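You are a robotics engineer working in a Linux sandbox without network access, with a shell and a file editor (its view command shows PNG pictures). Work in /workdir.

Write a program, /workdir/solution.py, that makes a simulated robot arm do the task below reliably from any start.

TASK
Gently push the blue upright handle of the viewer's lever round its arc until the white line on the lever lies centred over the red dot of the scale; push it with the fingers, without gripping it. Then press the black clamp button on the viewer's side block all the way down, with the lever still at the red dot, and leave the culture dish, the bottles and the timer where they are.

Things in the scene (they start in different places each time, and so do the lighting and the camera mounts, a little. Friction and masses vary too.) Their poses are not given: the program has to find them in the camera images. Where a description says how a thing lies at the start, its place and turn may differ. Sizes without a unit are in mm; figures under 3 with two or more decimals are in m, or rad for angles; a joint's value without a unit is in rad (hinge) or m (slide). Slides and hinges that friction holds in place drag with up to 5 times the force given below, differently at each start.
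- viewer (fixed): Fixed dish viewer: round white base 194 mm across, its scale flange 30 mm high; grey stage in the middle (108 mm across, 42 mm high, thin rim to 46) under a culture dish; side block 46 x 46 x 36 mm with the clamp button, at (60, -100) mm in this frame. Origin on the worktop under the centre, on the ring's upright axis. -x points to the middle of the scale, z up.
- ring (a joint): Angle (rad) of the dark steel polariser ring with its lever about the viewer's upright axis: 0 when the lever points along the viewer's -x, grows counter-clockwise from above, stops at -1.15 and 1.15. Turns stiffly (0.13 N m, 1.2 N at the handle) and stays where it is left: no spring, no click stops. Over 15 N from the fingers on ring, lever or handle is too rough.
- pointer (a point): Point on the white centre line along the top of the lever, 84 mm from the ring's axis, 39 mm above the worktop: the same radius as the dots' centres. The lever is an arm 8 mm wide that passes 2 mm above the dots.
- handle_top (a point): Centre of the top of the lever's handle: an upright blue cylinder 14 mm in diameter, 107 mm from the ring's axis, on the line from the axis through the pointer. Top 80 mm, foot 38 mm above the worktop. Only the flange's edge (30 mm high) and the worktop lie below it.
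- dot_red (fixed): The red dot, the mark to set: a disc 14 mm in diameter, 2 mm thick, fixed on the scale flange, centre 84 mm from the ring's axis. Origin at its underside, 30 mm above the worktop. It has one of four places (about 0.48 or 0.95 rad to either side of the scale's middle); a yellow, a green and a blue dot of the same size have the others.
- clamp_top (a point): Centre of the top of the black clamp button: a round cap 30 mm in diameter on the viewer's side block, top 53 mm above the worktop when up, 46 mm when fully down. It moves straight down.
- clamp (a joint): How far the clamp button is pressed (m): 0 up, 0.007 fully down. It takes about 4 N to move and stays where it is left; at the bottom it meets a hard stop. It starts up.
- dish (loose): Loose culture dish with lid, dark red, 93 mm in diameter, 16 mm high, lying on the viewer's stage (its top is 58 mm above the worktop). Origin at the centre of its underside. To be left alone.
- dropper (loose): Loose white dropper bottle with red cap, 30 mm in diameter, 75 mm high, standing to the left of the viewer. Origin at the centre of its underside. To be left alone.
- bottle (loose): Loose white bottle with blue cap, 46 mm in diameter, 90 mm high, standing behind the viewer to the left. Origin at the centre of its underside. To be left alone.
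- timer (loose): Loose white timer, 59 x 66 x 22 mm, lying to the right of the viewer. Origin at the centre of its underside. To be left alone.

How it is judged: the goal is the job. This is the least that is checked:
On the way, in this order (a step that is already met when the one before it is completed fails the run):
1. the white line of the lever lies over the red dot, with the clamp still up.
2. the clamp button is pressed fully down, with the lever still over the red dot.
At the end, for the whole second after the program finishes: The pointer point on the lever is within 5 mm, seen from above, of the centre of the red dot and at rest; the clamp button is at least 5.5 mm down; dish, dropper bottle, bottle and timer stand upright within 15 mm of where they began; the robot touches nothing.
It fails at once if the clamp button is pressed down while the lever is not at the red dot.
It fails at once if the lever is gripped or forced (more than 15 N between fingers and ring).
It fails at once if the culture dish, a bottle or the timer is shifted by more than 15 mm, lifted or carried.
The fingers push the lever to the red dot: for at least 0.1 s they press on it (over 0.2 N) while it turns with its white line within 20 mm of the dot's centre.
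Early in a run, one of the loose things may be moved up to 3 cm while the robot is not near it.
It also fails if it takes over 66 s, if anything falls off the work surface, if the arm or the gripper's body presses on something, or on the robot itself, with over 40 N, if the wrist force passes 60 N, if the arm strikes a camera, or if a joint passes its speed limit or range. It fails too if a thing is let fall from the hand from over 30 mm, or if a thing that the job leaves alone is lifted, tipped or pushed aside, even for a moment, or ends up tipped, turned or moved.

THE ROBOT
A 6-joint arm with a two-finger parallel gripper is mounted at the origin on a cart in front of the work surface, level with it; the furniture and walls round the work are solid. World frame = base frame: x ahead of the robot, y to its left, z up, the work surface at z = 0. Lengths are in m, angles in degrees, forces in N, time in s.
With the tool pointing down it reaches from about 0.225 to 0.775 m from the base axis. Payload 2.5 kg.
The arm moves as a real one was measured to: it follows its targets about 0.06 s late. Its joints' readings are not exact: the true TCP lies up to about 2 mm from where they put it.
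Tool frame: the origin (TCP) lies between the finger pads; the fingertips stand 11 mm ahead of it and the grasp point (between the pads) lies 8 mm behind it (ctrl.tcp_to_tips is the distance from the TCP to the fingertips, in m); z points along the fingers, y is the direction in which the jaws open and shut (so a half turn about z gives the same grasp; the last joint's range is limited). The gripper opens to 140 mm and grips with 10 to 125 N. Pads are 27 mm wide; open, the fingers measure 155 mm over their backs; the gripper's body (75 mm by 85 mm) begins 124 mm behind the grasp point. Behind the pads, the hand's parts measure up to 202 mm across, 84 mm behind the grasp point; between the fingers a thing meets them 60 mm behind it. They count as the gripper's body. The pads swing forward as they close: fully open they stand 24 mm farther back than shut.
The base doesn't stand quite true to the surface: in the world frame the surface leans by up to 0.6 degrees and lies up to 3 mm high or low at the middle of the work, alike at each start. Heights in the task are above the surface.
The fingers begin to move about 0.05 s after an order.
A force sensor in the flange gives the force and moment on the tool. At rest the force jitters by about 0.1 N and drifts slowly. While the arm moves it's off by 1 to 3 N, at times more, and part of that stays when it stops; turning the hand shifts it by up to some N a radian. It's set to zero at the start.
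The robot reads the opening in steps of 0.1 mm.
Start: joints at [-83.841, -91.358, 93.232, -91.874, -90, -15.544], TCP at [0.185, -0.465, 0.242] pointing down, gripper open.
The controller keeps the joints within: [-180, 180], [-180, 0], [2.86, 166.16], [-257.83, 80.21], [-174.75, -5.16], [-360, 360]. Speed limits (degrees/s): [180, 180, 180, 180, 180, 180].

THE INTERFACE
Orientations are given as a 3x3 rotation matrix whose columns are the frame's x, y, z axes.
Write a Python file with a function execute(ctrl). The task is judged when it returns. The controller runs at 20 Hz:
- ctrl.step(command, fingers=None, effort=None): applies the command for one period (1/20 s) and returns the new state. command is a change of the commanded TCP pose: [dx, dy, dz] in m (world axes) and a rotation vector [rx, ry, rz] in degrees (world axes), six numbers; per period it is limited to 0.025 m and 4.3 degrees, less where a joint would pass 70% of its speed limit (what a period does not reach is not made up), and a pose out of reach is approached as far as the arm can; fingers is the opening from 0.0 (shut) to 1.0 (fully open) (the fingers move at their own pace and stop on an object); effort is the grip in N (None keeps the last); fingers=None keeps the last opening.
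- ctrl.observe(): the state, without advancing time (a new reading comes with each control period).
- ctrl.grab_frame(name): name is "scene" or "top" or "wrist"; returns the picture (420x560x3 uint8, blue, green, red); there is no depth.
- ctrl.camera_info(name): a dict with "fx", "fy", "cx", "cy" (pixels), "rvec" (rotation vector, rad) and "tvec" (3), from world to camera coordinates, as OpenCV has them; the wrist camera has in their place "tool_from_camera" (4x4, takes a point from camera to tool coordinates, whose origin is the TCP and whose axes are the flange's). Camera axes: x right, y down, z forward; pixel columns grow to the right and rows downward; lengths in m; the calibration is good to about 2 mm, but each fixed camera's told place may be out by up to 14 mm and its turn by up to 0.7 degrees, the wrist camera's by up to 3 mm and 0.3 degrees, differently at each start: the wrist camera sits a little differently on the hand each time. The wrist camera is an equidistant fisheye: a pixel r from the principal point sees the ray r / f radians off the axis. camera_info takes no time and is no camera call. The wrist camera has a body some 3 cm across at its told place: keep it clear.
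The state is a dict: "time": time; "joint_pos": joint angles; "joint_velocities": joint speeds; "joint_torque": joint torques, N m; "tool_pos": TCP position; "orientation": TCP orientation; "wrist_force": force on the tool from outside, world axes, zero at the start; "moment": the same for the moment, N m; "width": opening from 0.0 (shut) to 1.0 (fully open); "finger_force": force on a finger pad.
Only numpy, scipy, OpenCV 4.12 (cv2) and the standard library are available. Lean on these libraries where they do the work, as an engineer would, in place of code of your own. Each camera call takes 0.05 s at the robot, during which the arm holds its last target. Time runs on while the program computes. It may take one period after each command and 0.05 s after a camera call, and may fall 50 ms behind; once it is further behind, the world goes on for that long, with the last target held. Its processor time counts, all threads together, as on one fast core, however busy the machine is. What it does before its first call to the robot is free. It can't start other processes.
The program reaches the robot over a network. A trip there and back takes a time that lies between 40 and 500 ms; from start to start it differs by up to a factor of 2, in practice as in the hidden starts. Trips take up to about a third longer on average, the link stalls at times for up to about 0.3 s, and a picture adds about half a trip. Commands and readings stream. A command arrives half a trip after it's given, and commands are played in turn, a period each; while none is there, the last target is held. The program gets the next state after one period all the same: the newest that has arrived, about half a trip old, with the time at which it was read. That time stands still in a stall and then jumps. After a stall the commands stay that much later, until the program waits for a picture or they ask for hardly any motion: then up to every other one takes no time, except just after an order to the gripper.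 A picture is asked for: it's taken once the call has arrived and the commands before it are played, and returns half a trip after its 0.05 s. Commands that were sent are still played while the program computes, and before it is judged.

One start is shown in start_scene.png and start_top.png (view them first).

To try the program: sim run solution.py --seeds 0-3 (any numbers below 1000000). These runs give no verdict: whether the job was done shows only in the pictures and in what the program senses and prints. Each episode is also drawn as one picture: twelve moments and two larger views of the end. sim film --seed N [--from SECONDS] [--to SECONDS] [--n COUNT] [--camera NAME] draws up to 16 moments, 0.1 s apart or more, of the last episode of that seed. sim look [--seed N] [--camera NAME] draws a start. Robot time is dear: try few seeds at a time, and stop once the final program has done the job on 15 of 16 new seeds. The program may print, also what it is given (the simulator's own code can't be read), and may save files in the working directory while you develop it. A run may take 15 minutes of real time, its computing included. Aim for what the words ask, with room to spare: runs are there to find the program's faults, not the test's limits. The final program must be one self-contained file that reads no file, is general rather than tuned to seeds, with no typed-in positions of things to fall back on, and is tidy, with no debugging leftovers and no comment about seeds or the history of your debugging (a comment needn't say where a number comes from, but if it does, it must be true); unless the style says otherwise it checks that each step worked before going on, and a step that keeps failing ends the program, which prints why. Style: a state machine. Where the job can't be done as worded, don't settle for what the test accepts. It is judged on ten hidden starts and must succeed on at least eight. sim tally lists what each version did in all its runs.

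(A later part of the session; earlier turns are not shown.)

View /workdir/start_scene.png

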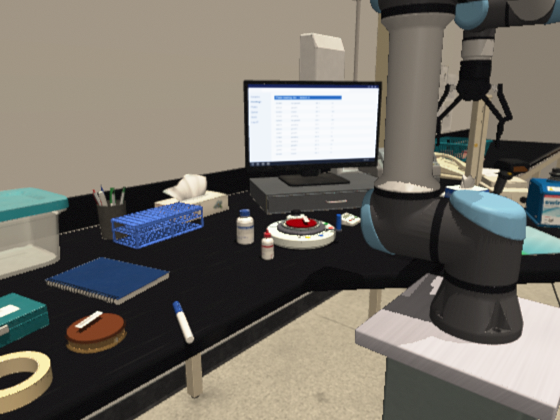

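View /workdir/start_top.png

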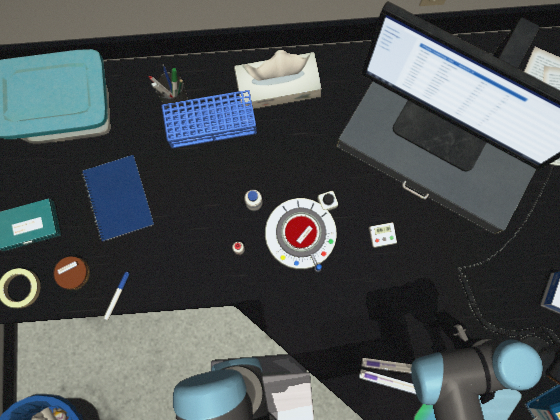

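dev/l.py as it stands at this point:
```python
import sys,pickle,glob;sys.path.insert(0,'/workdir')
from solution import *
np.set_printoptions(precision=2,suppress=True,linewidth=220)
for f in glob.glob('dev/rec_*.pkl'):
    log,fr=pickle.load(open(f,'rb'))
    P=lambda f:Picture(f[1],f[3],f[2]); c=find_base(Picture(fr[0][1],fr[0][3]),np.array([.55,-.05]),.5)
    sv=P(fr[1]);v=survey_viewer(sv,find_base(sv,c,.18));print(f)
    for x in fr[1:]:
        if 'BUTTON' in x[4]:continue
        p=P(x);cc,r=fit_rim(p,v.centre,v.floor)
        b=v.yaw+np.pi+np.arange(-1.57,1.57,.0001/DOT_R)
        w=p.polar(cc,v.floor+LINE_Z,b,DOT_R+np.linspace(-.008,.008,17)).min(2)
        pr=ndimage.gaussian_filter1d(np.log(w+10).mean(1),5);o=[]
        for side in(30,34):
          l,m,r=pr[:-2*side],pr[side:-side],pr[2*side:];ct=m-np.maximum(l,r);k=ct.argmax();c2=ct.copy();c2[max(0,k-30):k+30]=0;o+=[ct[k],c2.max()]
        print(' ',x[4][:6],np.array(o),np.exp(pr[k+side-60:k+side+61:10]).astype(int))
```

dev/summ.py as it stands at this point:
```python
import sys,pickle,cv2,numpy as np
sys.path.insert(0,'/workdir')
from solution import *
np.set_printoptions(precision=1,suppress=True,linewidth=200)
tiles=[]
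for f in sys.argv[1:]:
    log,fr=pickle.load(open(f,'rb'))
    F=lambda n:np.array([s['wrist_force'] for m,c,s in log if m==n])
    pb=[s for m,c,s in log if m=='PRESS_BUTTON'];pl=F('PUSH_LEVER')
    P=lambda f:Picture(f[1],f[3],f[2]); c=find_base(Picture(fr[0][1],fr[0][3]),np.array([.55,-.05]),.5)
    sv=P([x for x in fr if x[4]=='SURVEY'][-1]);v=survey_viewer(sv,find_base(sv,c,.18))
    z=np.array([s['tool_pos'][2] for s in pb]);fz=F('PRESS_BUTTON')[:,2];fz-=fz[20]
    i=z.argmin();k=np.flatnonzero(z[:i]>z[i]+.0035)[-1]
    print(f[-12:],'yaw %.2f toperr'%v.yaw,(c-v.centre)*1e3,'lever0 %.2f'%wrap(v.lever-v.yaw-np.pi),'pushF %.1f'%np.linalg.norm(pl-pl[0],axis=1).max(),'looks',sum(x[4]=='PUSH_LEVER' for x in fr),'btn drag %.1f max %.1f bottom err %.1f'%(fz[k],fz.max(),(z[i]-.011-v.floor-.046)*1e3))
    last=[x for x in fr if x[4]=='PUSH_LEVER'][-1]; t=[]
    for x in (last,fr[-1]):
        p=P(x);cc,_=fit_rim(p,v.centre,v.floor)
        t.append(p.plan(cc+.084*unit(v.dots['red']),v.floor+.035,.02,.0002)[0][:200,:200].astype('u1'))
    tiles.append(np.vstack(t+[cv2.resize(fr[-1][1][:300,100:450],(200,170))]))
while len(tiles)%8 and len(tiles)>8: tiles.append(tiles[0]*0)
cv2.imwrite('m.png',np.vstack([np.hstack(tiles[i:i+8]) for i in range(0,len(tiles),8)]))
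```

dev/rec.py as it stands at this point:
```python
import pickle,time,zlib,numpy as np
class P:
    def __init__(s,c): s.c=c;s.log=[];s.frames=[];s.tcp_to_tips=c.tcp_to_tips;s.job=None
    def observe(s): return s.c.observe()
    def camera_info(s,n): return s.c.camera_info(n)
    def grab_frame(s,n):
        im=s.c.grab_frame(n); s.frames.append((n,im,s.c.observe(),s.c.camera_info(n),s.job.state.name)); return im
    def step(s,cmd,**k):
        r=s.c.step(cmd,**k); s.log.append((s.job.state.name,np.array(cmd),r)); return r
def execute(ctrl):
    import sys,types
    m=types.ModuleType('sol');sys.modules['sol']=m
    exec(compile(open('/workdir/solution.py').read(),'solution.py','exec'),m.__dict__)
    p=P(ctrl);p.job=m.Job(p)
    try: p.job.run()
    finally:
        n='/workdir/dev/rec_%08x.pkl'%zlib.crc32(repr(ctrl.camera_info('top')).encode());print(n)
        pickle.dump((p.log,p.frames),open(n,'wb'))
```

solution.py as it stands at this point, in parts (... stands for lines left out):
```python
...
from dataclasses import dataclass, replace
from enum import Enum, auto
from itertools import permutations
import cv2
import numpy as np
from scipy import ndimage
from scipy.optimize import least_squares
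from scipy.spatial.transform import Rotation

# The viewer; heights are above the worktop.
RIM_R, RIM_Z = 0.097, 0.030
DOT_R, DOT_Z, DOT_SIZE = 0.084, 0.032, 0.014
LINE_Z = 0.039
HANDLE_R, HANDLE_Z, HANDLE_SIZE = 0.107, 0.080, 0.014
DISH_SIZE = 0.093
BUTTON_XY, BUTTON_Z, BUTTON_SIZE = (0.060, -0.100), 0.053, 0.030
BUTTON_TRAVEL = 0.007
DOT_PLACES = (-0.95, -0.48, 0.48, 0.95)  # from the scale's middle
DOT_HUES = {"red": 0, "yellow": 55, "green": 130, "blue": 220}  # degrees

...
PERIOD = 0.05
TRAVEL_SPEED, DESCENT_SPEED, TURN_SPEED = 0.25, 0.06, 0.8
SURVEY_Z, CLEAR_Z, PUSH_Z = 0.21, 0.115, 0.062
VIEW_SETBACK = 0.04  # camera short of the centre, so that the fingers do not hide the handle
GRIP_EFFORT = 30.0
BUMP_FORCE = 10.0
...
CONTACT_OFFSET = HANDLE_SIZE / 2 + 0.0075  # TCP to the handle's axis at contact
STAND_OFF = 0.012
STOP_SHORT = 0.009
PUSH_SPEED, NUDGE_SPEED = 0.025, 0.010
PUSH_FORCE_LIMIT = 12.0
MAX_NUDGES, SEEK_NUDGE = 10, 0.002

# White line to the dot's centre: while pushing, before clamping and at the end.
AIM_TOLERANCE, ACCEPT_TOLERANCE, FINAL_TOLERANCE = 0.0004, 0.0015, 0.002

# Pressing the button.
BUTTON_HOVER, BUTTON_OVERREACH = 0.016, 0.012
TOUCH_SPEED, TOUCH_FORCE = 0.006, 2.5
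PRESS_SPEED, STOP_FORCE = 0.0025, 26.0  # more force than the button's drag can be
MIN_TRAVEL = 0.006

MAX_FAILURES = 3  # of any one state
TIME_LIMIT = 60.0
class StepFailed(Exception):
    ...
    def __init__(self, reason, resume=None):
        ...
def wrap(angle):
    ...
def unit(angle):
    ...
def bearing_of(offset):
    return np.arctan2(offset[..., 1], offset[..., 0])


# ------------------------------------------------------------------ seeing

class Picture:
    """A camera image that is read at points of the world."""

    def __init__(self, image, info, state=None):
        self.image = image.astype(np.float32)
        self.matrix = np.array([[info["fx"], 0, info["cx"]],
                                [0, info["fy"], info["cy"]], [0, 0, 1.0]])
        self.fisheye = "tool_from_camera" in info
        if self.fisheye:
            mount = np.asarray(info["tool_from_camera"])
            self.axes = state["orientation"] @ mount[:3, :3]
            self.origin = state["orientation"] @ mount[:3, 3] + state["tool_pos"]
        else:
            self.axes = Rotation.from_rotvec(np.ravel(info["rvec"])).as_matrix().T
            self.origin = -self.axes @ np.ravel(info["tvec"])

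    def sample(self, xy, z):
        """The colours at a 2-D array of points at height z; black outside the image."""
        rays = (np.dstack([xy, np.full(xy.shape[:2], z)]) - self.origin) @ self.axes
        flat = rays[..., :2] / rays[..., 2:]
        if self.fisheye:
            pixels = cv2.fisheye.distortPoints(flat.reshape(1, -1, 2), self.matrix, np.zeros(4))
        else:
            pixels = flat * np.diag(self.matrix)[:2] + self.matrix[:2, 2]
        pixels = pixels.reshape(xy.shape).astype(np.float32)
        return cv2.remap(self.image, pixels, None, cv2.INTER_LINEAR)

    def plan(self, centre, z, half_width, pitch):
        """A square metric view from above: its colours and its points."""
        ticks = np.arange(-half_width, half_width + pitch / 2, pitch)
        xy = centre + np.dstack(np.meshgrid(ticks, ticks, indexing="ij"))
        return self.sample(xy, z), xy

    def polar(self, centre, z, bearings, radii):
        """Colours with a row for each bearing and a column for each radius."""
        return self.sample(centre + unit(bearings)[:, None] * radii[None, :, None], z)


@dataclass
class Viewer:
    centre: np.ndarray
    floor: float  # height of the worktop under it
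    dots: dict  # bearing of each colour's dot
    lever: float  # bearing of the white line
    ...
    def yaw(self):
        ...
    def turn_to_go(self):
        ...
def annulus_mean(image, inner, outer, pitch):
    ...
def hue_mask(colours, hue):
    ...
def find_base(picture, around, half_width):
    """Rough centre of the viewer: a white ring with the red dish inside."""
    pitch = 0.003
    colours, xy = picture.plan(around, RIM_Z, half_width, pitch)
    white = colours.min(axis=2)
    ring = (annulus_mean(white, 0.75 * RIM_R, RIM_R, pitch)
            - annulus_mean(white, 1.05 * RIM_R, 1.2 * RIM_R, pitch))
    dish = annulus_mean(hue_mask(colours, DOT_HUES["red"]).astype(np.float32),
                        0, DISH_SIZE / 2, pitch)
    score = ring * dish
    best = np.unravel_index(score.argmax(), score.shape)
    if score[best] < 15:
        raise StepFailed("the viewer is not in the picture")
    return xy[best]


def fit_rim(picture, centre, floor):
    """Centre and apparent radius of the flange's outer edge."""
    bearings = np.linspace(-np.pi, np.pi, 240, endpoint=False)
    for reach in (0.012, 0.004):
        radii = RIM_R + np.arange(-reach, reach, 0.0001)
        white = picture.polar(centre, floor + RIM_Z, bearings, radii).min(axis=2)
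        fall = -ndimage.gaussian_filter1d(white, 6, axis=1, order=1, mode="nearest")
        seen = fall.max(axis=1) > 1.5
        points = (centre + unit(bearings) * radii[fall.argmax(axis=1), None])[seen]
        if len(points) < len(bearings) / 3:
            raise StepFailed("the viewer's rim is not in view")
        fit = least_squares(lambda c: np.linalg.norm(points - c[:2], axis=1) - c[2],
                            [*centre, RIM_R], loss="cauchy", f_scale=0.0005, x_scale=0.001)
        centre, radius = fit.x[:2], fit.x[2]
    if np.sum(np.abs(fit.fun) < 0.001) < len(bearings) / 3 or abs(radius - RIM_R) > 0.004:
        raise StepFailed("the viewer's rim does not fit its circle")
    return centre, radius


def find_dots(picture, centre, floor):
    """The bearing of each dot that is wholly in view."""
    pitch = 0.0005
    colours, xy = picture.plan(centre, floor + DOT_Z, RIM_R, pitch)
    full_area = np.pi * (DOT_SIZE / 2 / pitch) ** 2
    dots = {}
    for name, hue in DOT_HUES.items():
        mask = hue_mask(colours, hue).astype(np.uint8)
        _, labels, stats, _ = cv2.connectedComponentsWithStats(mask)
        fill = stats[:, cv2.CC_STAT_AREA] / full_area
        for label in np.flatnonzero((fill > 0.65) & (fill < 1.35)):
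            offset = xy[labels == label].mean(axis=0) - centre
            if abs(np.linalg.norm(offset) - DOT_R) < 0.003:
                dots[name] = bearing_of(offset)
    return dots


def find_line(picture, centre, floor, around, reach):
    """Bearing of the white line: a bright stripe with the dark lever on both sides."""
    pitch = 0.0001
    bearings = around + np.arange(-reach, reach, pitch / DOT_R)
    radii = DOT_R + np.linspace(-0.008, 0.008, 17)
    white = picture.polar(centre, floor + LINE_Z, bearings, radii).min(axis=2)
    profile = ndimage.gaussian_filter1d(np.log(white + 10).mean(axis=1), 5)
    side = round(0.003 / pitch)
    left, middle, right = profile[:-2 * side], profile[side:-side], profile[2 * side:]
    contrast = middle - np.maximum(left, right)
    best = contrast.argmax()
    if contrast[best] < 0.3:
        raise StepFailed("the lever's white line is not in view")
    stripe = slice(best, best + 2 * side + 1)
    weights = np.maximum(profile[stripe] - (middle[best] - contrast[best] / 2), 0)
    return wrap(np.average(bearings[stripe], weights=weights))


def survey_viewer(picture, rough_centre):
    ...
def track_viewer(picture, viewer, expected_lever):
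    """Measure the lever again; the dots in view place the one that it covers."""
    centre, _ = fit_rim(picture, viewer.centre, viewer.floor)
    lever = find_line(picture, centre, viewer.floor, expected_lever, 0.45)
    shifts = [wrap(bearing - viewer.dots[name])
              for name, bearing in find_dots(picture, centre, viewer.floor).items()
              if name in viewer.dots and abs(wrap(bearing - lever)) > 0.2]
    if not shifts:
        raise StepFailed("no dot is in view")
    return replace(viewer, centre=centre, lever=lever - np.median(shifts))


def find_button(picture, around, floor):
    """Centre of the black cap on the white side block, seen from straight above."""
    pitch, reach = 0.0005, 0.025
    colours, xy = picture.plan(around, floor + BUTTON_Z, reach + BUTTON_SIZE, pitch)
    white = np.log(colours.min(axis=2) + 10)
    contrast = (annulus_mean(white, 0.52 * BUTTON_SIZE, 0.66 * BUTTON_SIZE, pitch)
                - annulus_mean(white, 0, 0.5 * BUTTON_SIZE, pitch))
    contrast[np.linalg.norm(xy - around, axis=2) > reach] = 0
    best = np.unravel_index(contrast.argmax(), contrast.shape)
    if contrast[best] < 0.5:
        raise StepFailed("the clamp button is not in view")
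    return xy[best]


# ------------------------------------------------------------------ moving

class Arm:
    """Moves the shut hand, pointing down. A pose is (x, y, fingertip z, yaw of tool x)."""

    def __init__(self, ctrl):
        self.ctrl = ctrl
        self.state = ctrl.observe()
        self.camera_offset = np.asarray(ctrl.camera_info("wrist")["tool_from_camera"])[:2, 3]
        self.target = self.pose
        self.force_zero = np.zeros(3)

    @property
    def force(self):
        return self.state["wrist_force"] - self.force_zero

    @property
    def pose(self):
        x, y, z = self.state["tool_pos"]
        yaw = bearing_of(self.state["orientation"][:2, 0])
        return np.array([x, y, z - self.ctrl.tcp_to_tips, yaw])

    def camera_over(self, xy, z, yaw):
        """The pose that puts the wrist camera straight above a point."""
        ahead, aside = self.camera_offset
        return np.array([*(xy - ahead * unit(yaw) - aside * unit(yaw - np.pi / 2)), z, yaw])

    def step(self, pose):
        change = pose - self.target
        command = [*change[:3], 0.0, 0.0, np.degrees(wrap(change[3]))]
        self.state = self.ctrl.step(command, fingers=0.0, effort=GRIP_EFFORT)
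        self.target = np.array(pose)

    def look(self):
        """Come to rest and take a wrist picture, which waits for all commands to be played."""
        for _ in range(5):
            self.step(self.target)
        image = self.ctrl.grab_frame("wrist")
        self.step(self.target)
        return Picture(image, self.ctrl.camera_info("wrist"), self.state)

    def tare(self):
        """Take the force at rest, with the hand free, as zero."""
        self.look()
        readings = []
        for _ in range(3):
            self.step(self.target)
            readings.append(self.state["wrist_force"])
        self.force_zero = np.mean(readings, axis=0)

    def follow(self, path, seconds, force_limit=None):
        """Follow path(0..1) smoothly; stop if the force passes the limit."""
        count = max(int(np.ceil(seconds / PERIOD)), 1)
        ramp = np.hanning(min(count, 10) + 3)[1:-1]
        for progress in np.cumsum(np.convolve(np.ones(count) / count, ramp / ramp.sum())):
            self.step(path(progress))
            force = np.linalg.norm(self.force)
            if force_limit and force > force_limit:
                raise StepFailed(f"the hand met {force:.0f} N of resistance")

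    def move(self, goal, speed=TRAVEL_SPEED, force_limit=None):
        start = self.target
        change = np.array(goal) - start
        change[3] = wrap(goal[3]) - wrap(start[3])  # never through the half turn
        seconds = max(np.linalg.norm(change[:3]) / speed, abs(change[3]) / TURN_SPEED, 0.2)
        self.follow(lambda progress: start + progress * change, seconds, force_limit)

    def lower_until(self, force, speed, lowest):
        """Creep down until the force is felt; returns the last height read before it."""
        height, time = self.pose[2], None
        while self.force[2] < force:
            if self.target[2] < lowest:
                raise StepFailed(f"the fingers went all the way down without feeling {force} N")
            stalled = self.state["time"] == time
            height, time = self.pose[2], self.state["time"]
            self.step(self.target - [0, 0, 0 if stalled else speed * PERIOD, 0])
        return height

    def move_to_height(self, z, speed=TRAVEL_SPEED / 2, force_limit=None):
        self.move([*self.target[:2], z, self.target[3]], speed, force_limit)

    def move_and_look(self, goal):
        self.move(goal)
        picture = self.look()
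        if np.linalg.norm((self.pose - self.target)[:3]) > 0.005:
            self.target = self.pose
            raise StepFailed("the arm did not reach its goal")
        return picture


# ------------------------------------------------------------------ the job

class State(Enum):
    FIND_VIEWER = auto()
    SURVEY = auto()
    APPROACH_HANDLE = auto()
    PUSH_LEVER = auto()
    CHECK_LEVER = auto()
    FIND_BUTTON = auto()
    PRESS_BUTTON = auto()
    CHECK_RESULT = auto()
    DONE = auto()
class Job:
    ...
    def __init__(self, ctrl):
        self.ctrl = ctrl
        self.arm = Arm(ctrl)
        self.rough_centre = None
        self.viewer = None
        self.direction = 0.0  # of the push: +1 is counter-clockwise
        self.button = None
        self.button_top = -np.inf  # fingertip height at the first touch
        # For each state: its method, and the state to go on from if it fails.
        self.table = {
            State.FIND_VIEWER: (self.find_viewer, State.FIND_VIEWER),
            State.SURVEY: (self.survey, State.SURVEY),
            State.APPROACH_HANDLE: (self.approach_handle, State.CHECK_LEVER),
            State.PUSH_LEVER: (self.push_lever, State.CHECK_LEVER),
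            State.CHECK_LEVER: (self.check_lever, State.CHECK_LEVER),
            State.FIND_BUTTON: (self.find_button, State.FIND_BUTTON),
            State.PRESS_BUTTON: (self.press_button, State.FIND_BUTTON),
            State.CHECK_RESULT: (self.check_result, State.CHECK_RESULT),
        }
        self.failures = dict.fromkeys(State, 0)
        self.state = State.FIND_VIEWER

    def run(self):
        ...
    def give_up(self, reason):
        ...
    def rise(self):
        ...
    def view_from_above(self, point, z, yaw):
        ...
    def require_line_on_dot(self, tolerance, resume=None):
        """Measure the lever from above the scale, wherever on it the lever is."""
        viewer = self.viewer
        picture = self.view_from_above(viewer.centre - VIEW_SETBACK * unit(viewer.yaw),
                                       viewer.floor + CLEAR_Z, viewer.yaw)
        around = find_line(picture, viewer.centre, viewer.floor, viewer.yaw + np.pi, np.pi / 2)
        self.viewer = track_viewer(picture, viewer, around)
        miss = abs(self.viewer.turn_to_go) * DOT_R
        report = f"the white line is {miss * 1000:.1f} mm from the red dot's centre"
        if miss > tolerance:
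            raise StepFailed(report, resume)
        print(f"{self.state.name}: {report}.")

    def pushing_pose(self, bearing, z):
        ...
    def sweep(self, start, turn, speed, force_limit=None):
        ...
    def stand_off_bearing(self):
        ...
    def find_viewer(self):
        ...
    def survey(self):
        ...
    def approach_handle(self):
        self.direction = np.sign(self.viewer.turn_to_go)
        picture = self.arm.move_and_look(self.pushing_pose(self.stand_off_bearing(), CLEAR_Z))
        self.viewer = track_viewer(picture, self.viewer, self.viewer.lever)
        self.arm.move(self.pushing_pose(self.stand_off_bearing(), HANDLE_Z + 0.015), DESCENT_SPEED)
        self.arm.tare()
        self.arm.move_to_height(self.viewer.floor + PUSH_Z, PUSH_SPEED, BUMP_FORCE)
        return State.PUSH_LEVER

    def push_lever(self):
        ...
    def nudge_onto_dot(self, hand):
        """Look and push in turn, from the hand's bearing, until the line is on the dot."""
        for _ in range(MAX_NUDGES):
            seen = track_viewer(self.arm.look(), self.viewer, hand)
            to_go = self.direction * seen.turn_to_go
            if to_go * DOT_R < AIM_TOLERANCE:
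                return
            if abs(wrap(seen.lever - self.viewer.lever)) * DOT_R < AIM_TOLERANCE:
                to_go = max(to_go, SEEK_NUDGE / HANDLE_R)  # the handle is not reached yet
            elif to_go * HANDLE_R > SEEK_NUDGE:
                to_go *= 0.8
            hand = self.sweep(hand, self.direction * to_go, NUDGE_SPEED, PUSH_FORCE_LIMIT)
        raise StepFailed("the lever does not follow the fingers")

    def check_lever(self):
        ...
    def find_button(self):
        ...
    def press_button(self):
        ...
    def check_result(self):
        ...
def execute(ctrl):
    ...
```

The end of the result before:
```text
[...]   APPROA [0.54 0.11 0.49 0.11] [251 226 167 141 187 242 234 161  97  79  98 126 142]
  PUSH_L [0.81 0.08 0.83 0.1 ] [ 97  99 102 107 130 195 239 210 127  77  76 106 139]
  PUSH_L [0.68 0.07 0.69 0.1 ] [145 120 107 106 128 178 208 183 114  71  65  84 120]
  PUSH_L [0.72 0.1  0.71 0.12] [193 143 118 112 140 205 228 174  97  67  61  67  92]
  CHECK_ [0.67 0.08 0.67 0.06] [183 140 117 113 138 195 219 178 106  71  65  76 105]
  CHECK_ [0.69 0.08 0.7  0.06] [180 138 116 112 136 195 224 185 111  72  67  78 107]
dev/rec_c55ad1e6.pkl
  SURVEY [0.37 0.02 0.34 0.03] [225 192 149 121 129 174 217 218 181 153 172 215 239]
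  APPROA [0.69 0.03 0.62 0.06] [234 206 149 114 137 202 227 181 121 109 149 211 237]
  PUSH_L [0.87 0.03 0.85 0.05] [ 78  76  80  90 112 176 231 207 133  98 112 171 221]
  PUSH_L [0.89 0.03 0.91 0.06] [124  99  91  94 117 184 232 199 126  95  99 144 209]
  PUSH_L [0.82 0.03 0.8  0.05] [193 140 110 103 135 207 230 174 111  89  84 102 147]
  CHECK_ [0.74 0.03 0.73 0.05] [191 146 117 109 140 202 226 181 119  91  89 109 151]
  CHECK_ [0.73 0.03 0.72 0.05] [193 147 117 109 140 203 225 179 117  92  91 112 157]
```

```bash
cd /workdir; python3 - <<'E'
s=open('solution.py').read()
def rep(a,b):
    global s
    assert s.count(a)==1,a
    s=s.replace(a,b)
a=s.index("def find_line");b=s.index("def find_button(picture")
s=s[:a]+'''def find_handle(picture, centre, floor, yaw):
    """Rough bearing of the lever: where its arc is blue over the handle's height."""
    pitch = 0.001
    bearings = yaw + np.pi + np.arange(-LEVER_RANGE, LEVER_RANGE, pitch / HANDLE_R)
    radii = HANDLE_R + np.linspace(-0.3, 0.3, 5) * HANDLE_SIZE
    blue = np.mean([hue_mask(picture.polar(centre, floor + z, bearings, radii), DOT_HUES["blue"])
                    for z in np.linspace(HANDLE_FOOT_Z, HANDLE_Z, 8)], axis=(0, 2))
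    blue = ndimage.gaussian_filter1d(blue, HANDLE_SIZE / 4 / pitch)
    if blue.max() < 0.15:
        raise StepFailed("the blue handle is not in view")
    return bearings[blue.argmax()]


def find_line(picture, centre, floor, yaw):
    """Bearing of the white line: a bright stripe with the dark lever on both sides."""
    pitch, reach = 0.0001, 0.011
    bearings = find_handle(picture, centre, floor, yaw) + np.arange(-reach, reach, pitch) / DOT_R
    radii = DOT_R + np.linspace(-0.008, 0.008, 17)
    white = picture.polar(centre, floor + LINE_Z, bearings, radii).min(axis=2)
    profile = ndimage.gaussian_filter1d(np.log(white + 10).mean(axis=1), 5)
    side = round(0.003 / pitch)
    left, middle, right = profile[:-2 * side], profile[side:-side], profile[2 * side:]
    contrast = middle - np.maximum(left, right)
    best = contrast.argmax()
    if contrast[best] < 0.12:
        raise StepFailed("the lever's white line is not in view")
    stripe = slice(best, best + 2 * side + 1)
    weights = np.maximum(profile[stripe] - (middle[best] - contrast[best] / 2), 0)
    return wrap(np.average(bearings[stripe], weights=weights))


def survey_viewer(picture, rough_centre):
    """Measure the whole viewer from above; the size of the dots' circle gives its height."""
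    centre = fit_rim(picture, rough_centre, 0.0)
    dots = find_dots(picture, centre, 0.0)
    if "red" not in dots or len(dots) < 3:
        raise StepFailed(f"of the dots only {sorted(dots)} are in view")
    radius = np.linalg.norm(list(dots.values()), axis=1).mean()
    floor = (picture.origin[2] - DOT_Z) * (1 - DOT_R / radius)
    viewer = Viewer(fit_rim(picture, centre, floor), floor,
                    {name: bearing_of(offset) for name, offset in dots.items()})
    return track_viewer(picture, viewer)


def track_viewer(picture, viewer):
    """Measure the lever against the dots in view, which place the one that it covers."""
    centre = fit_rim(picture, viewer.centre, viewer.floor)
    lever = find_line(picture, centre, viewer.floor, viewer.yaw)
    shifts = [wrap(bearing_of(offset) - viewer.dots[name])
              for name, offset in find_dots(picture, centre, viewer.floor).items()
              if name in viewer.dots and abs(wrap(bearing_of(offset) - lever)) > 0.2]
    if not shifts:
        raise StepFailed("no dot is in view")
    return replace(viewer, centre=centre, lever=lever - np.median(shifts))


'''+s[b:]
rep("    lever: float  # bearing","    lever: float = np.nan  # bearing")
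rep("Centre and apparent radius of the flange's outer edge.","Centre of the flange's outer edge.")
rep("    return centre, radius\n","    return centre\n")
rep("abs(radius - RIM_R) > 0.004","abs(radius - RIM_R) > 0.005")
rep("for reach in (0.012, 0.004)","for reach in (0.012, 0.006)")
rep("The bearing of each dot that is wholly in view.","The offset from the centre of each dot that is wholly in view.")
rep("dots[name] = bearing_of(offset)\n","dots[name] = offset\n")
rep("HANDLE_R, HANDLE_Z, HANDLE_SIZE = 0.107, 0.080, 0.014","HANDLE_R, HANDLE_FOOT_Z, HANDLE_Z, HANDLE_SIZE = 0.107, 0.038, 0.080, 0.014\nLEVER_RANGE = 1.3  # its stops, with a margin")
rep('''        around = find_line(picture, viewer.centre, viewer.floor, viewer.yaw + np.pi, np.pi / 2)
        self.viewer = track_viewer(picture, viewer, around)''','''        self.viewer = track_viewer(picture, viewer)''')
rep("track_viewer(picture, self.viewer, self.viewer.lever)","track_viewer(picture, self.viewer)")
rep("track_viewer(self.arm.look(), self.viewer, hand)","track_viewer(self.arm.look(), self.viewer)")
rep("BUTTON_HOVER, BUTTON_OVERREACH = 0.016, 0.012","BUTTON_HOVER, BUTTON_OVERREACH = 0.014, 0.012")
open('solution.py','w').write(s)
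E
sed -i 's/cc,_=fit_rim/cc=fit_rim/' dev/summ.py
cat > dev/l.py <<'E'
import sys,pickle,glob,types;sys.path.insert(0,'/workdir')
import numpy as np
src=open('solution.py').read()
for key,val in [("    if blue.max() < 0.15","('blue',blue.max())"),("    if contrast[best] < 0.12","('line',contrast[best])"),("    if score[best] < 15","('base',score[best])"),("    if contrast[best] < 0.5","('btn',contrast[best])"),("    if np.sum(np.abs(fit.fun)","('rim',np.sum(np.abs(fit.fun)<.001))"),("    if not shifts","('ndots',len(shifts))")]:
    assert key in src; src=src.replace(key,"    M.append(%s)\n"%val+key)
M=[];exec(src);D=[]
for f in glob.glob('dev/rec_*.pkl'):
    log,fr=pickle.load(open(f,'rb'))
    P=lambda f:Picture(f[1],f[3],f[2]); c=find_base(Picture(fr[0][1],fr[0][3]),np.array([.55,-.05]),.5)
    sv=P(fr[1]);v=survey_viewer(sv,find_base(sv,c,.18));o=[]
    for x in fr[1:]:
        p=P(x)
        if x[4]=='FIND_BUTTON': e=v.centre+.06*unit(v.yaw)-.1*unit(v.yaw+np.pi/2);M.append(('btnoff',1e3*np.linalg.norm(find_button(p,e,v.floor)-e)))
        if 'BUTTON' in x[4]:continue
        w=track_viewer(p,v);o.append('%s %.1f'%(x[4][0],w.turn_to_go*84));M.append(('handle-line',84*abs(wrap(find_handle(p,w.centre,w.floor,w.yaw)-w.lever))))
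    print(f[8:16],'floor %.1f'%(v.floor*1e3),len(v.dots),o)
for k in dict(M): a=[v for n,v in M if n==k];print(k,np.percentile(a,[0,50,100]).round(2))
E
python3 dev/l.py
```

```text
7d44aa58 floor 2.0 4 ['S -91.6', 'A -91.5', 'A -91.5', 'P -6.3', 'P -1.3', 'P -0.0', 'C 0.2', 'C 0.2']
6bebdefe floor -2.1 4 ['S -45.7', 'A -45.7', 'A -45.7', 'P -6.4', 'P -1.2', 'P 0.0', 'C -0.2', 'C -0.0']
6e425eb3 floor 0.1 4 ['S 67.2', 'A 67.1', 'C 67.2', 'A 67.1', 'C 67.2', 'A 66.8', 'A 67.2', 'P 6.1', 'P 1.2', 'P 0.0', 'C -0.4', 'C -0.4']
7fff61ca floor -0.0 4 ['S -53.4', 'A -53.1', 'A -53.1', 'P -7.8', 'P -1.6', 'P -0.4', 'C -0.4', 'C -0.3']
c55ad1e6 floor 2.0 4 ['S -79.3', 'A -79.1', 'P -6.4', 'P -1.8', 'P 0.0', 'C -0.1', 'C -0.0']
base [123.67 135.05 153.65]
rim [169.  190.5 229. ]
blue [0.47 0.95 0.97]
line [0.21 0.66 0.98]
ndots [3. 3. 4.]
handle-line [0.03 0.36 2.14]
btn [0.93 1.21 1.48]
btnoff [0.5  1.12 2.5 ]
```

```bash
cd /workdir; sed 's/    p=P(ctrl);p.job=m.Job(p)/    orig=m.Job.push_lever\n    def bad(self):\n        m.STOP_SHORT=-0.004 if not self.failures[m.State.CHECK_LEVER] else 0.009\n        return orig(self)\n    m.Job.push_lever=bad\n    p=P(ctrl);p.job=m.Job(p)/' dev/rec.py > dev/fault.py; sim run dev/fault.py --seeds 6 | tee dev/out; python3 dev/summ.py $(grep -o '/workdir/dev/rec_.*pkl' dev/out); cat solution.py
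```

```text
seed 6: ran (41.61 s, 0.22 s of it while the program computed)
  peaks (forces smoothed over 0.04 s; joint_speed as a share of its limit): {'wrist_N': 32.66, 'joint_speed': 0.3}
  printed:
    Viewer at [ 0.5515 -0.0481], worktop at 0.0031; the lever has -0.35 rad to go.
    CHECK_LEVER failed: the white line is 2.3 mm from the red dot's centre
    CHECK_LEVER: the white line is 0.1 mm from the red dot's centre.
    The button went down 7.5 mm to its stop.
    CHECK_RESULT: the white line is 0.2 mm from the red dot's centre.
    Done after 40.2 s.
    /workdir/dev/rec_e3395e3c.pkl
seed 6 drawn, picture: /workdir/pics/film_8_6.png
1 run
e3395e3c.pkl yaw -0.33 toperr [ 2.5 -3.9] lever0 -0.13 pushF 5.8 looks 6 btn drag 10.0 max 29.7 bottom err -0.7
"""Push the dish viewer's lever to the red dot, then press the clamp button.

The top camera finds the viewer roughly and the wrist camera measures it. The
back of the shut fingers pushes the handle round its arc, in ever shorter pushes
with a picture after each. The button is pressed by feel, down to its hard stop.

Units are m, rad, N and s. A bearing is a world angle about the ring's axis.
"""
from dataclasses import dataclass, replace
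from enum import Enum, auto
from itertools import permutations

import cv2
import numpy as np
from scipy import ndimage
from scipy.optimize import least_squares
from scipy.spatial.transform import Rotation

# The viewer; heights are above the worktop.
RIM_R, RIM_Z = 0.097, 0.030
DOT_R, DOT_Z, DOT_SIZE = 0.084, 0.032, 0.014
LINE_Z = 0.039
HANDLE_R, HANDLE_FOOT_Z, HANDLE_Z, HANDLE_SIZE = 0.107, 0.038, 0.080, 0.014
LEVER_RANGE = 1.3  # its stops, with a margin
DISH_SIZE = 0.093
BUTTON_XY, BUTTON_Z, BUTTON_SIZE = (0.060, -0.100), 0.053, 0.030
BUTTON_TRAVEL = 0.007
DOT_PLACES = (-0.95, -0.48, 0.48, 0.95)  # from the scale's middle
DOT_HUES = {"red": 0, "yellow": 55, "green": 130, "blue": 220}  # degrees

# Motion; heights are those of the fingertips above the worktop.
PERIOD = 0.05
TRAVEL_SPEED, DESCENT_SPEED, TURN_SPEED = 0.25, 0.06, 0.8
SURVEY_Z, CLEAR_Z, PUSH_Z = 0.21, 0.115, 0.062
VIEW_SETBACK = 0.04  # camera short of the centre, so that the fingers do not hide the handle
GRIP_EFFORT = 30.0
BUMP_FORCE = 10.0

# Pushing the lever; lengths are along the handle's arc.
CONTACT_OFFSET = HANDLE_SIZE / 2 + 0.0075  # TCP to the handle's axis at contact
STAND_OFF = 0.012
STOP_SHORT = 0.009
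PUSH_SPEED, NUDGE_SPEED = 0.025, 0.010
PUSH_FORCE_LIMIT = 12.0
MAX_NUDGES, SEEK_NUDGE = 10, 0.002

# White line to the dot's centre: while pushing, before clamping and at the end.
AIM_TOLERANCE, ACCEPT_TOLERANCE, FINAL_TOLERANCE = 0.0004, 0.0015, 0.002

# Pressing the button.
BUTTON_HOVER, BUTTON_OVERREACH = 0.014, 0.012
TOUCH_SPEED, TOUCH_FORCE = 0.006, 2.5
PRESS_SPEED, STOP_FORCE = 0.0025, 26.0  # more force than the button's drag can be
MIN_TRAVEL = 0.006

MAX_FAILURES = 3  # of any one state
TIME_LIMIT = 60.0


class StepFailed(Exception):
    """A step's check did not pass; resume overrides the usual state to go on from."""

    def __init__(self, reason, resume=None):
        super().__init__(reason)
        self.resume = resume


def wrap(angle):
    return (angle + np.pi) % (2 * np.pi) - np.pi


def unit(angle):
    return np.stack([np.cos(angle), np.sin(angle)], axis=-1)


def bearing_of(offset):
    return np.arctan2(offset[..., 1], offset[..., 0])


# ------------------------------------------------------------------ seeing

class Picture:
    """A camera image that is read at points of the world."""

    def __init__(self, image, info, state=None):
        self.image = image.astype(np.float32)
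        self.matrix = np.array([[info["fx"], 0, info["cx"]],
                                [0, info["fy"], info["cy"]], [0, 0, 1.0]])
        self.fisheye = "tool_from_camera" in info
        if self.fisheye:
            mount = np.asarray(info["tool_from_camera"])
            self.axes = state["orientation"] @ mount[:3, :3]
            self.origin = state["orientation"] @ mount[:3, 3] + state["tool_pos"]
        else:
            self.axes = Rotation.from_rotvec(np.ravel(info["rvec"])).as_matrix().T
            self.origin = -self.axes @ np.ravel(info["tvec"])

    def sample(self, xy, z):
        """The colours at a 2-D array of points at height z; black outside the image."""
        rays = (np.dstack([xy, np.full(xy.shape[:2], z)]) - self.origin) @ self.axes
        flat = rays[..., :2] / rays[..., 2:]
        if self.fisheye:
            pixels = cv2.fisheye.distortPoints(flat.reshape(1, -1, 2), self.matrix, np.zeros(4))
        else:
            pixels = flat * np.diag(self.matrix)[:2] + self.matrix[:2, 2]
        pixels = pixels.reshape(xy.shape).astype(np.float32)
        return cv2.remap(self.image, pixels, None, cv2.INTER_LINEAR)

    def plan(self, centre, z, half_width, pitch):
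        """A square metric view from above: its colours and its points."""
        ticks = np.arange(-half_width, half_width + pitch / 2, pitch)
        xy = centre + np.dstack(np.meshgrid(ticks, ticks, indexing="ij"))
        return self.sample(xy, z), xy

    def polar(self, centre, z, bearings, radii):
        """Colours with a row for each bearing and a column for each radius."""
        return self.sample(centre + unit(bearings)[:, None] * radii[None, :, None], z)


@dataclass
class Viewer:
    centre: np.ndarray
    floor: float  # height of the worktop under it
    dots: dict  # bearing of each colour's dot
    lever: float = np.nan  # bearing of the white line

    @property
    def yaw(self):
        """Direction of the viewer's x axis, which points away from the scale's middle."""
        seen = np.array(list(self.dots.values()))
        votes = [unit(seen - np.array(places)).sum(axis=0)
                 for places in permutations(DOT_PLACES, len(seen))]
        return bearing_of(-max(votes, key=np.linalg.norm))

    @property
    def turn_to_go(self):
        return wrap(self.dots["red"] - self.lever)


def annulus_mean(image, inner, outer, pitch):
    """The mean over an annulus round each pixel of a plan view."""
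    ticks = np.arange(-round(outer / pitch), round(outer / pitch) + 1) * pitch
    radius = np.hypot(*np.meshgrid(ticks, ticks))
    kernel = ((radius >= inner) & (radius <= outer)).astype(np.float32)
    return cv2.filter2D(image, -1, kernel / kernel.sum(), borderType=cv2.BORDER_CONSTANT)


def hue_mask(colours, hue):
    h, s, v = cv2.split(cv2.cvtColor(colours, cv2.COLOR_BGR2HSV))
    return (np.abs((h - hue + 180) % 360 - 180) < 22) & (s > 0.3) & (v > 35)


def find_base(picture, around, half_width):
    """Rough centre of the viewer: a white ring with the red dish inside."""
    pitch = 0.003
    colours, xy = picture.plan(around, RIM_Z, half_width, pitch)
    white = colours.min(axis=2)
    ring = (annulus_mean(white, 0.75 * RIM_R, RIM_R, pitch)
            - annulus_mean(white, 1.05 * RIM_R, 1.2 * RIM_R, pitch))
    dish = annulus_mean(hue_mask(colours, DOT_HUES["red"]).astype(np.float32),
                        0, DISH_SIZE / 2, pitch)
    score = ring * dish
    best = np.unravel_index(score.argmax(), score.shape)
    if score[best] < 15:
        raise StepFailed("the viewer is not in the picture")
    return xy[best]


def fit_rim(picture, centre, floor):
    """Centre of the flange's outer edge."""
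    bearings = np.linspace(-np.pi, np.pi, 240, endpoint=False)
    for reach in (0.012, 0.006):
        radii = RIM_R + np.arange(-reach, reach, 0.0001)
        white = picture.polar(centre, floor + RIM_Z, bearings, radii).min(axis=2)
        fall = -ndimage.gaussian_filter1d(white, 6, axis=1, order=1, mode="nearest")
        seen = fall.max(axis=1) > 1.5
        points = (centre + unit(bearings) * radii[fall.argmax(axis=1), None])[seen]
        if len(points) < len(bearings) / 3:
            raise StepFailed("the viewer's rim is not in view")
        fit = least_squares(lambda c: np.linalg.norm(points - c[:2], axis=1) - c[2],
                            [*centre, RIM_R], loss="cauchy", f_scale=0.0005, x_scale=0.001)
        centre, radius = fit.x[:2], fit.x[2]
    if np.sum(np.abs(fit.fun) < 0.001) < len(bearings) / 3 or abs(radius - RIM_R) > 0.005:
        raise StepFailed("the viewer's rim does not fit its circle")
    return centre


def find_dots(picture, centre, floor):
    """The offset from the centre of each dot that is wholly in view."""
    pitch = 0.0005
    colours, xy = picture.plan(centre, floor + DOT_Z, RIM_R, pitch)
    full_area = np.pi * (DOT_SIZE / 2 / pitch) ** 2
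    dots = {}
    for name, hue in DOT_HUES.items():
        mask = hue_mask(colours, hue).astype(np.uint8)
        _, labels, stats, _ = cv2.connectedComponentsWithStats(mask)
        fill = stats[:, cv2.CC_STAT_AREA] / full_area
        for label in np.flatnonzero((fill > 0.65) & (fill < 1.35)):
            offset = xy[labels == label].mean(axis=0) - centre
            if abs(np.linalg.norm(offset) - DOT_R) < 0.003:
                dots[name] = offset
    return dots


def find_handle(picture, centre, floor, yaw):
    """Rough bearing of the lever: where its arc is blue over the handle's height."""
    pitch = 0.001
    bearings = yaw + np.pi + np.arange(-LEVER_RANGE, LEVER_RANGE, pitch / HANDLE_R)
    radii = HANDLE_R + np.linspace(-0.3, 0.3, 5) * HANDLE_SIZE
    blue = np.mean([hue_mask(picture.polar(centre, floor + z, bearings, radii), DOT_HUES["blue"])
                    for z in np.linspace(HANDLE_FOOT_Z, HANDLE_Z, 8)], axis=(0, 2))
    blue = ndimage.gaussian_filter1d(blue, HANDLE_SIZE / 4 / pitch)
    if blue.max() < 0.15:
        raise StepFailed("the blue handle is not in view")
    return bearings[blue.argmax()]


def find_line(picture, centre, floor, yaw):
    """Bearing of the white line: a bright stripe with the dark lever on both sides."""
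    pitch, reach = 0.0001, 0.011
    bearings = find_handle(picture, centre, floor, yaw) + np.arange(-reach, reach, pitch) / DOT_R
    radii = DOT_R + np.linspace(-0.008, 0.008, 17)
    white = picture.polar(centre, floor + LINE_Z, bearings, radii).min(axis=2)
    profile = ndimage.gaussian_filter1d(np.log(white + 10).mean(axis=1), 5)
    side = round(0.003 / pitch)
    left, middle, right = profile[:-2 * side], profile[side:-side], profile[2 * side:]
    contrast = middle - np.maximum(left, right)
    best = contrast.argmax()
    if contrast[best] < 0.12:
        raise StepFailed("the lever's white line is not in view")
    stripe = slice(best, best + 2 * side + 1)
    weights = np.maximum(profile[stripe] - (middle[best] - contrast[best] / 2), 0)
    return wrap(np.average(bearings[stripe], weights=weights))


def survey_viewer(picture, rough_centre):
    """Measure the whole viewer from above; the size of the dots' circle gives its height."""
    centre = fit_rim(picture, rough_centre, 0.0)
    dots = find_dots(picture, centre, 0.0)
    if "red" not in dots or len(dots) < 3:
        raise StepFailed(f"of the dots only {sorted(dots)} are in view")
    radius = np.linalg.norm(list(dots.values()), axis=1).mean()
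    floor = (picture.origin[2] - DOT_Z) * (1 - DOT_R / radius)
    viewer = Viewer(fit_rim(picture, centre, floor), floor,
                    {name: bearing_of(offset) for name, offset in dots.items()})
    return track_viewer(picture, viewer)


def track_viewer(picture, viewer):
    """Measure the lever against the dots in view, which place the one that it covers."""
    centre = fit_rim(picture, viewer.centre, viewer.floor)
    lever = find_line(picture, centre, viewer.floor, viewer.yaw)
    shifts = [wrap(bearing_of(offset) - viewer.dots[name])
              for name, offset in find_dots(picture, centre, viewer.floor).items()
              if name in viewer.dots and abs(wrap(bearing_of(offset) - lever)) > 0.2]
    if not shifts:
        raise StepFailed("no dot is in view")
    return replace(viewer, centre=centre, lever=lever - np.median(shifts))


def find_button(picture, around, floor):
    """Centre of the black cap on the white side block, seen from straight above."""
    pitch, reach = 0.0005, 0.025
    colours, xy = picture.plan(around, floor + BUTTON_Z, reach + BUTTON_SIZE, pitch)
    white = np.log(colours.min(axis=2) + 10)
    contrast = (annulus_mean(white, 0.52 * BUTTON_SIZE, 0.66 * BUTTON_SIZE, pitch)
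                - annulus_mean(white, 0, 0.5 * BUTTON_SIZE, pitch))
    contrast[np.linalg.norm(xy - around, axis=2) > reach] = 0
    best = np.unravel_index(contrast.argmax(), contrast.shape)
    if contrast[best] < 0.5:
        raise StepFailed("the clamp button is not in view")
    return xy[best]


# ------------------------------------------------------------------ moving

class Arm:
    """Moves the shut hand, pointing down. A pose is (x, y, fingertip z, yaw of tool x)."""

    def __init__(self, ctrl):
        self.ctrl = ctrl
        self.state = ctrl.observe()
        self.camera_offset = np.asarray(ctrl.camera_info("wrist")["tool_from_camera"])[:2, 3]
        self.target = self.pose
        self.force_zero = np.zeros(3)

    @property
    def force(self):
        return self.state["wrist_force"] - self.force_zero

    @property
    def pose(self):
        x, y, z = self.state["tool_pos"]
        yaw = bearing_of(self.state["orientation"][:2, 0])
        return np.array([x, y, z - self.ctrl.tcp_to_tips, yaw])

    def camera_over(self, xy, z, yaw):
        """The pose that puts the wrist camera straight above a point."""
        ahead, aside = self.camera_offset
        return np.array([*(xy - ahead * unit(yaw) - aside * unit(yaw - np.pi / 2)), z, yaw])

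    def step(self, pose):
        change = pose - self.target
        command = [*change[:3], 0.0, 0.0, np.degrees(wrap(change[3]))]
        self.state = self.ctrl.step(command, fingers=0.0, effort=GRIP_EFFORT)
        self.target = np.array(pose)

    def look(self):
        """Come to rest and take a wrist picture, which waits for all commands to be played."""
        for _ in range(5):
            self.step(self.target)
        image = self.ctrl.grab_frame("wrist")
        self.step(self.target)
        return Picture(image, self.ctrl.camera_info("wrist"), self.state)

    def tare(self):
        """Take the force at rest, with the hand free, as zero."""
        self.look()
        readings = []
        for _ in range(3):
            self.step(self.target)
            readings.append(self.state["wrist_force"])
        self.force_zero = np.mean(readings, axis=0)

    def follow(self, path, seconds, force_limit=None):
        """Follow path(0..1) smoothly; stop if the force passes the limit."""
        count = max(int(np.ceil(seconds / PERIOD)), 1)
        ramp = np.hanning(min(count, 10) + 3)[1:-1]
        for progress in np.cumsum(np.convolve(np.ones(count) / count, ramp / ramp.sum())):
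            self.step(path(progress))
            force = np.linalg.norm(self.force)
            if force_limit and force > force_limit:
                raise StepFailed(f"the hand met {force:.0f} N of resistance")

    def move(self, goal, speed=TRAVEL_SPEED, force_limit=None):
        start = self.target
        change = np.array(goal) - start
        change[3] = wrap(goal[3]) - wrap(start[3])  # never through the half turn
        seconds = max(np.linalg.norm(change[:3]) / speed, abs(change[3]) / TURN_SPEED, 0.2)
        self.follow(lambda progress: start + progress * change, seconds, force_limit)

    def lower_until(self, force, speed, lowest):
        """Creep down until the force is felt; returns the last height read before it."""
        height, time = self.pose[2], None
        while self.force[2] < force:
            if self.target[2] < lowest:
                raise StepFailed(f"the fingers went all the way down without feeling {force} N")
            stalled = self.state["time"] == time
            height, time = self.pose[2], self.state["time"]
            self.step(self.target - [0, 0, 0 if stalled else speed * PERIOD, 0])
        return height

    def move_to_height(self, z, speed=TRAVEL_SPEED / 2, force_limit=None):
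        self.move([*self.target[:2], z, self.target[3]], speed, force_limit)

    def move_and_look(self, goal):
        self.move(goal)
        picture = self.look()
        if np.linalg.norm((self.pose - self.target)[:3]) > 0.005:
            self.target = self.pose
            raise StepFailed("the arm did not reach its goal")
        return picture


# ------------------------------------------------------------------ the job

class State(Enum):
    FIND_VIEWER = auto()
    SURVEY = auto()
    APPROACH_HANDLE = auto()
    PUSH_LEVER = auto()
    CHECK_LEVER = auto()
    FIND_BUTTON = auto()
    PRESS_BUTTON = auto()
    CHECK_RESULT = auto()
    DONE = auto()


class Job:
    """The state machine: each state's method does its step, checks it and names the next."""

    def __init__(self, ctrl):
        self.ctrl = ctrl
        self.arm = Arm(ctrl)
        self.rough_centre = None
        self.viewer = None
        self.direction = 0.0  # of the push: +1 is counter-clockwise
        self.button = None
        self.button_top = -np.inf  # fingertip height at the first touch
        # For each state: its method, and the state to go on from if it fails.
        self.table = {
            State.FIND_VIEWER: (self.find_viewer, State.FIND_VIEWER),
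            State.SURVEY: (self.survey, State.SURVEY),
            State.APPROACH_HANDLE: (self.approach_handle, State.CHECK_LEVER),
            State.PUSH_LEVER: (self.push_lever, State.CHECK_LEVER),
            State.CHECK_LEVER: (self.check_lever, State.CHECK_LEVER),
            State.FIND_BUTTON: (self.find_button, State.FIND_BUTTON),
            State.PRESS_BUTTON: (self.press_button, State.FIND_BUTTON),
            State.CHECK_RESULT: (self.check_result, State.CHECK_RESULT),
        }
        self.failures = dict.fromkeys(State, 0)
        self.state = State.FIND_VIEWER

    def run(self):
        while self.state is not State.DONE:
            if self.arm.state["time"] > TIME_LIMIT:
                return self.give_up("out of time")
            action, recovery = self.table[self.state]
            try:
                self.state = action()
            except StepFailed as failure:
                self.failures[self.state] += 1
                if self.failures[self.state] >= MAX_FAILURES:
                    return self.give_up(failure)
                print(f"{self.state.name} failed: {failure}")
                self.rise()
                self.state = failure.resume or recovery
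        print(f"Done after {self.arm.state['time']:.1f} s.")

    def give_up(self, reason):
        self.rise()
        print(f"Gave up in {self.state.name}: {reason}")

    def rise(self):
        if self.viewer and self.arm.target[2] < self.viewer.floor + CLEAR_Z:
            self.arm.move_to_height(self.viewer.floor + CLEAR_Z)

    def view_from_above(self, point, z, yaw):
        """A picture with the camera over a point; each retry turns the hand and its shadow."""
        yaw += 0.4 * self.failures[self.state]
        return self.arm.move_and_look(self.arm.camera_over(point, z, yaw))

    def require_line_on_dot(self, tolerance, resume=None):
        """Measure the lever from above the scale, wherever on it the lever is."""
        viewer = self.viewer
        picture = self.view_from_above(viewer.centre - VIEW_SETBACK * unit(viewer.yaw),
                                       viewer.floor + CLEAR_Z, viewer.yaw)
        self.viewer = track_viewer(picture, viewer)
        miss = abs(self.viewer.turn_to_go) * DOT_R
        report = f"the white line is {miss * 1000:.1f} mm from the red dot's centre"
        if miss > tolerance:
            raise StepFailed(report, resume)
        print(f"{self.state.name}: {report}.")

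    def pushing_pose(self, bearing, z):
        """Where the back of a finger lies flat against a handle at this bearing."""
        xy = (self.viewer.centre + HANDLE_R * unit(bearing)
              - self.direction * CONTACT_OFFSET * unit(bearing + np.pi / 2))
        return np.array([*xy, self.viewer.floor + z, wrap(bearing + np.pi)])

    def sweep(self, start, turn, speed, force_limit=None):
        self.arm.follow(lambda progress: self.pushing_pose(start + progress * turn, PUSH_Z),
                        abs(turn) * HANDLE_R / speed, force_limit)
        return start + turn

    def stand_off_bearing(self):
        return self.viewer.lever - self.direction * STAND_OFF / HANDLE_R

    def find_viewer(self):
        picture = Picture(self.ctrl.grab_frame("top"), self.ctrl.camera_info("top"))
        sight = picture.axes[:, 2]
        view_middle = picture.origin - sight * picture.origin[2] / sight[2]
        self.rough_centre = find_base(picture, view_middle[:2], 0.5)
        return State.SURVEY

    def survey(self):
        outward = bearing_of(self.rough_centre)
        picture = self.view_from_above(self.rough_centre - VIEW_SETBACK * unit(outward),
                                       SURVEY_Z, outward)
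        self.rough_centre = find_base(picture, self.rough_centre, 0.18)
        self.viewer = survey_viewer(picture, self.rough_centre)
        print(f"Viewer at {self.viewer.centre.round(4)}, worktop at {self.viewer.floor:.4f}; "
              f"the lever has {self.viewer.turn_to_go:+.2f} rad to go.")
        return State.APPROACH_HANDLE

    def approach_handle(self):
        self.direction = np.sign(self.viewer.turn_to_go)
        picture = self.arm.move_and_look(self.pushing_pose(self.stand_off_bearing(), CLEAR_Z))
        self.viewer = track_viewer(picture, self.viewer)
        self.arm.move(self.pushing_pose(self.stand_off_bearing(), HANDLE_Z + 0.015), DESCENT_SPEED)
        self.arm.tare()
        self.arm.move_to_height(self.viewer.floor + PUSH_Z, PUSH_SPEED, BUMP_FORCE)
        return State.PUSH_LEVER

    def push_lever(self):
        try:
            self.nudge_onto_dot(self.sweep(
                self.stand_off_bearing(),
                self.viewer.turn_to_go + self.direction * (STAND_OFF - STOP_SHORT) / HANDLE_R,
                PUSH_SPEED, PUSH_FORCE_LIMIT))
        finally:
            hand = self.arm.target[3] + np.pi
            self.sweep(hand, -self.direction * STAND_OFF / HANDLE_R, 2 * PUSH_SPEED)
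        self.rise()
        return State.CHECK_LEVER

    def nudge_onto_dot(self, hand):
        """Look and push in turn, from the hand's bearing, until the line is on the dot."""
        for _ in range(MAX_NUDGES):
            seen = track_viewer(self.arm.look(), self.viewer)
            to_go = self.direction * seen.turn_to_go
            if to_go * DOT_R < AIM_TOLERANCE:
                return
            if abs(wrap(seen.lever - self.viewer.lever)) * DOT_R < AIM_TOLERANCE:
                to_go = max(to_go, SEEK_NUDGE / HANDLE_R)  # the handle is not reached yet
            elif to_go * HANDLE_R > SEEK_NUDGE:
                to_go *= 0.8
            hand = self.sweep(hand, self.direction * to_go, NUDGE_SPEED, PUSH_FORCE_LIMIT)
        raise StepFailed("the lever does not follow the fingers")

    def check_lever(self):
        self.require_line_on_dot(ACCEPT_TOLERANCE, resume=State.APPROACH_HANDLE)
        return State.FIND_BUTTON

    def find_button(self):
        viewer = self.viewer
        expected = (viewer.centre + BUTTON_XY[0] * unit(viewer.yaw)
                    + BUTTON_XY[1] * unit(viewer.yaw + np.pi / 2))
        picture = self.view_from_above(expected, viewer.floor + CLEAR_Z, viewer.yaw)
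        self.button = find_button(picture, expected, viewer.floor)
        return State.PRESS_BUTTON

    def press_button(self):
        arm = self.arm
        top = self.viewer.floor + BUTTON_Z
        lowest = top - BUTTON_TRAVEL - BUTTON_OVERREACH
        arm.move([*self.button, *arm.target[2:]])
        arm.move_to_height(top + BUTTON_HOVER, DESCENT_SPEED)
        arm.tare()
        # A repeated press counts its travel from the first touch: the button stays down.
        touch = arm.lower_until(TOUCH_FORCE, TOUCH_SPEED, lowest)
        self.button_top = max(self.button_top, touch)
        arm.lower_until(STOP_FORCE, PRESS_SPEED, lowest)
        travel = self.button_top - arm.pose[2]
        if travel < MIN_TRAVEL:
            raise StepFailed(f"the button stopped after only {travel * 1000:.1f} mm")
        print(f"The button went down {travel * 1000:.1f} mm to its stop.")
        self.rise()
        return State.CHECK_RESULT

    def check_result(self):
        self.require_line_on_dot(FINAL_TOLERANCE)
        return State.DONE


def execute(ctrl):
    Job(ctrl).run()
```

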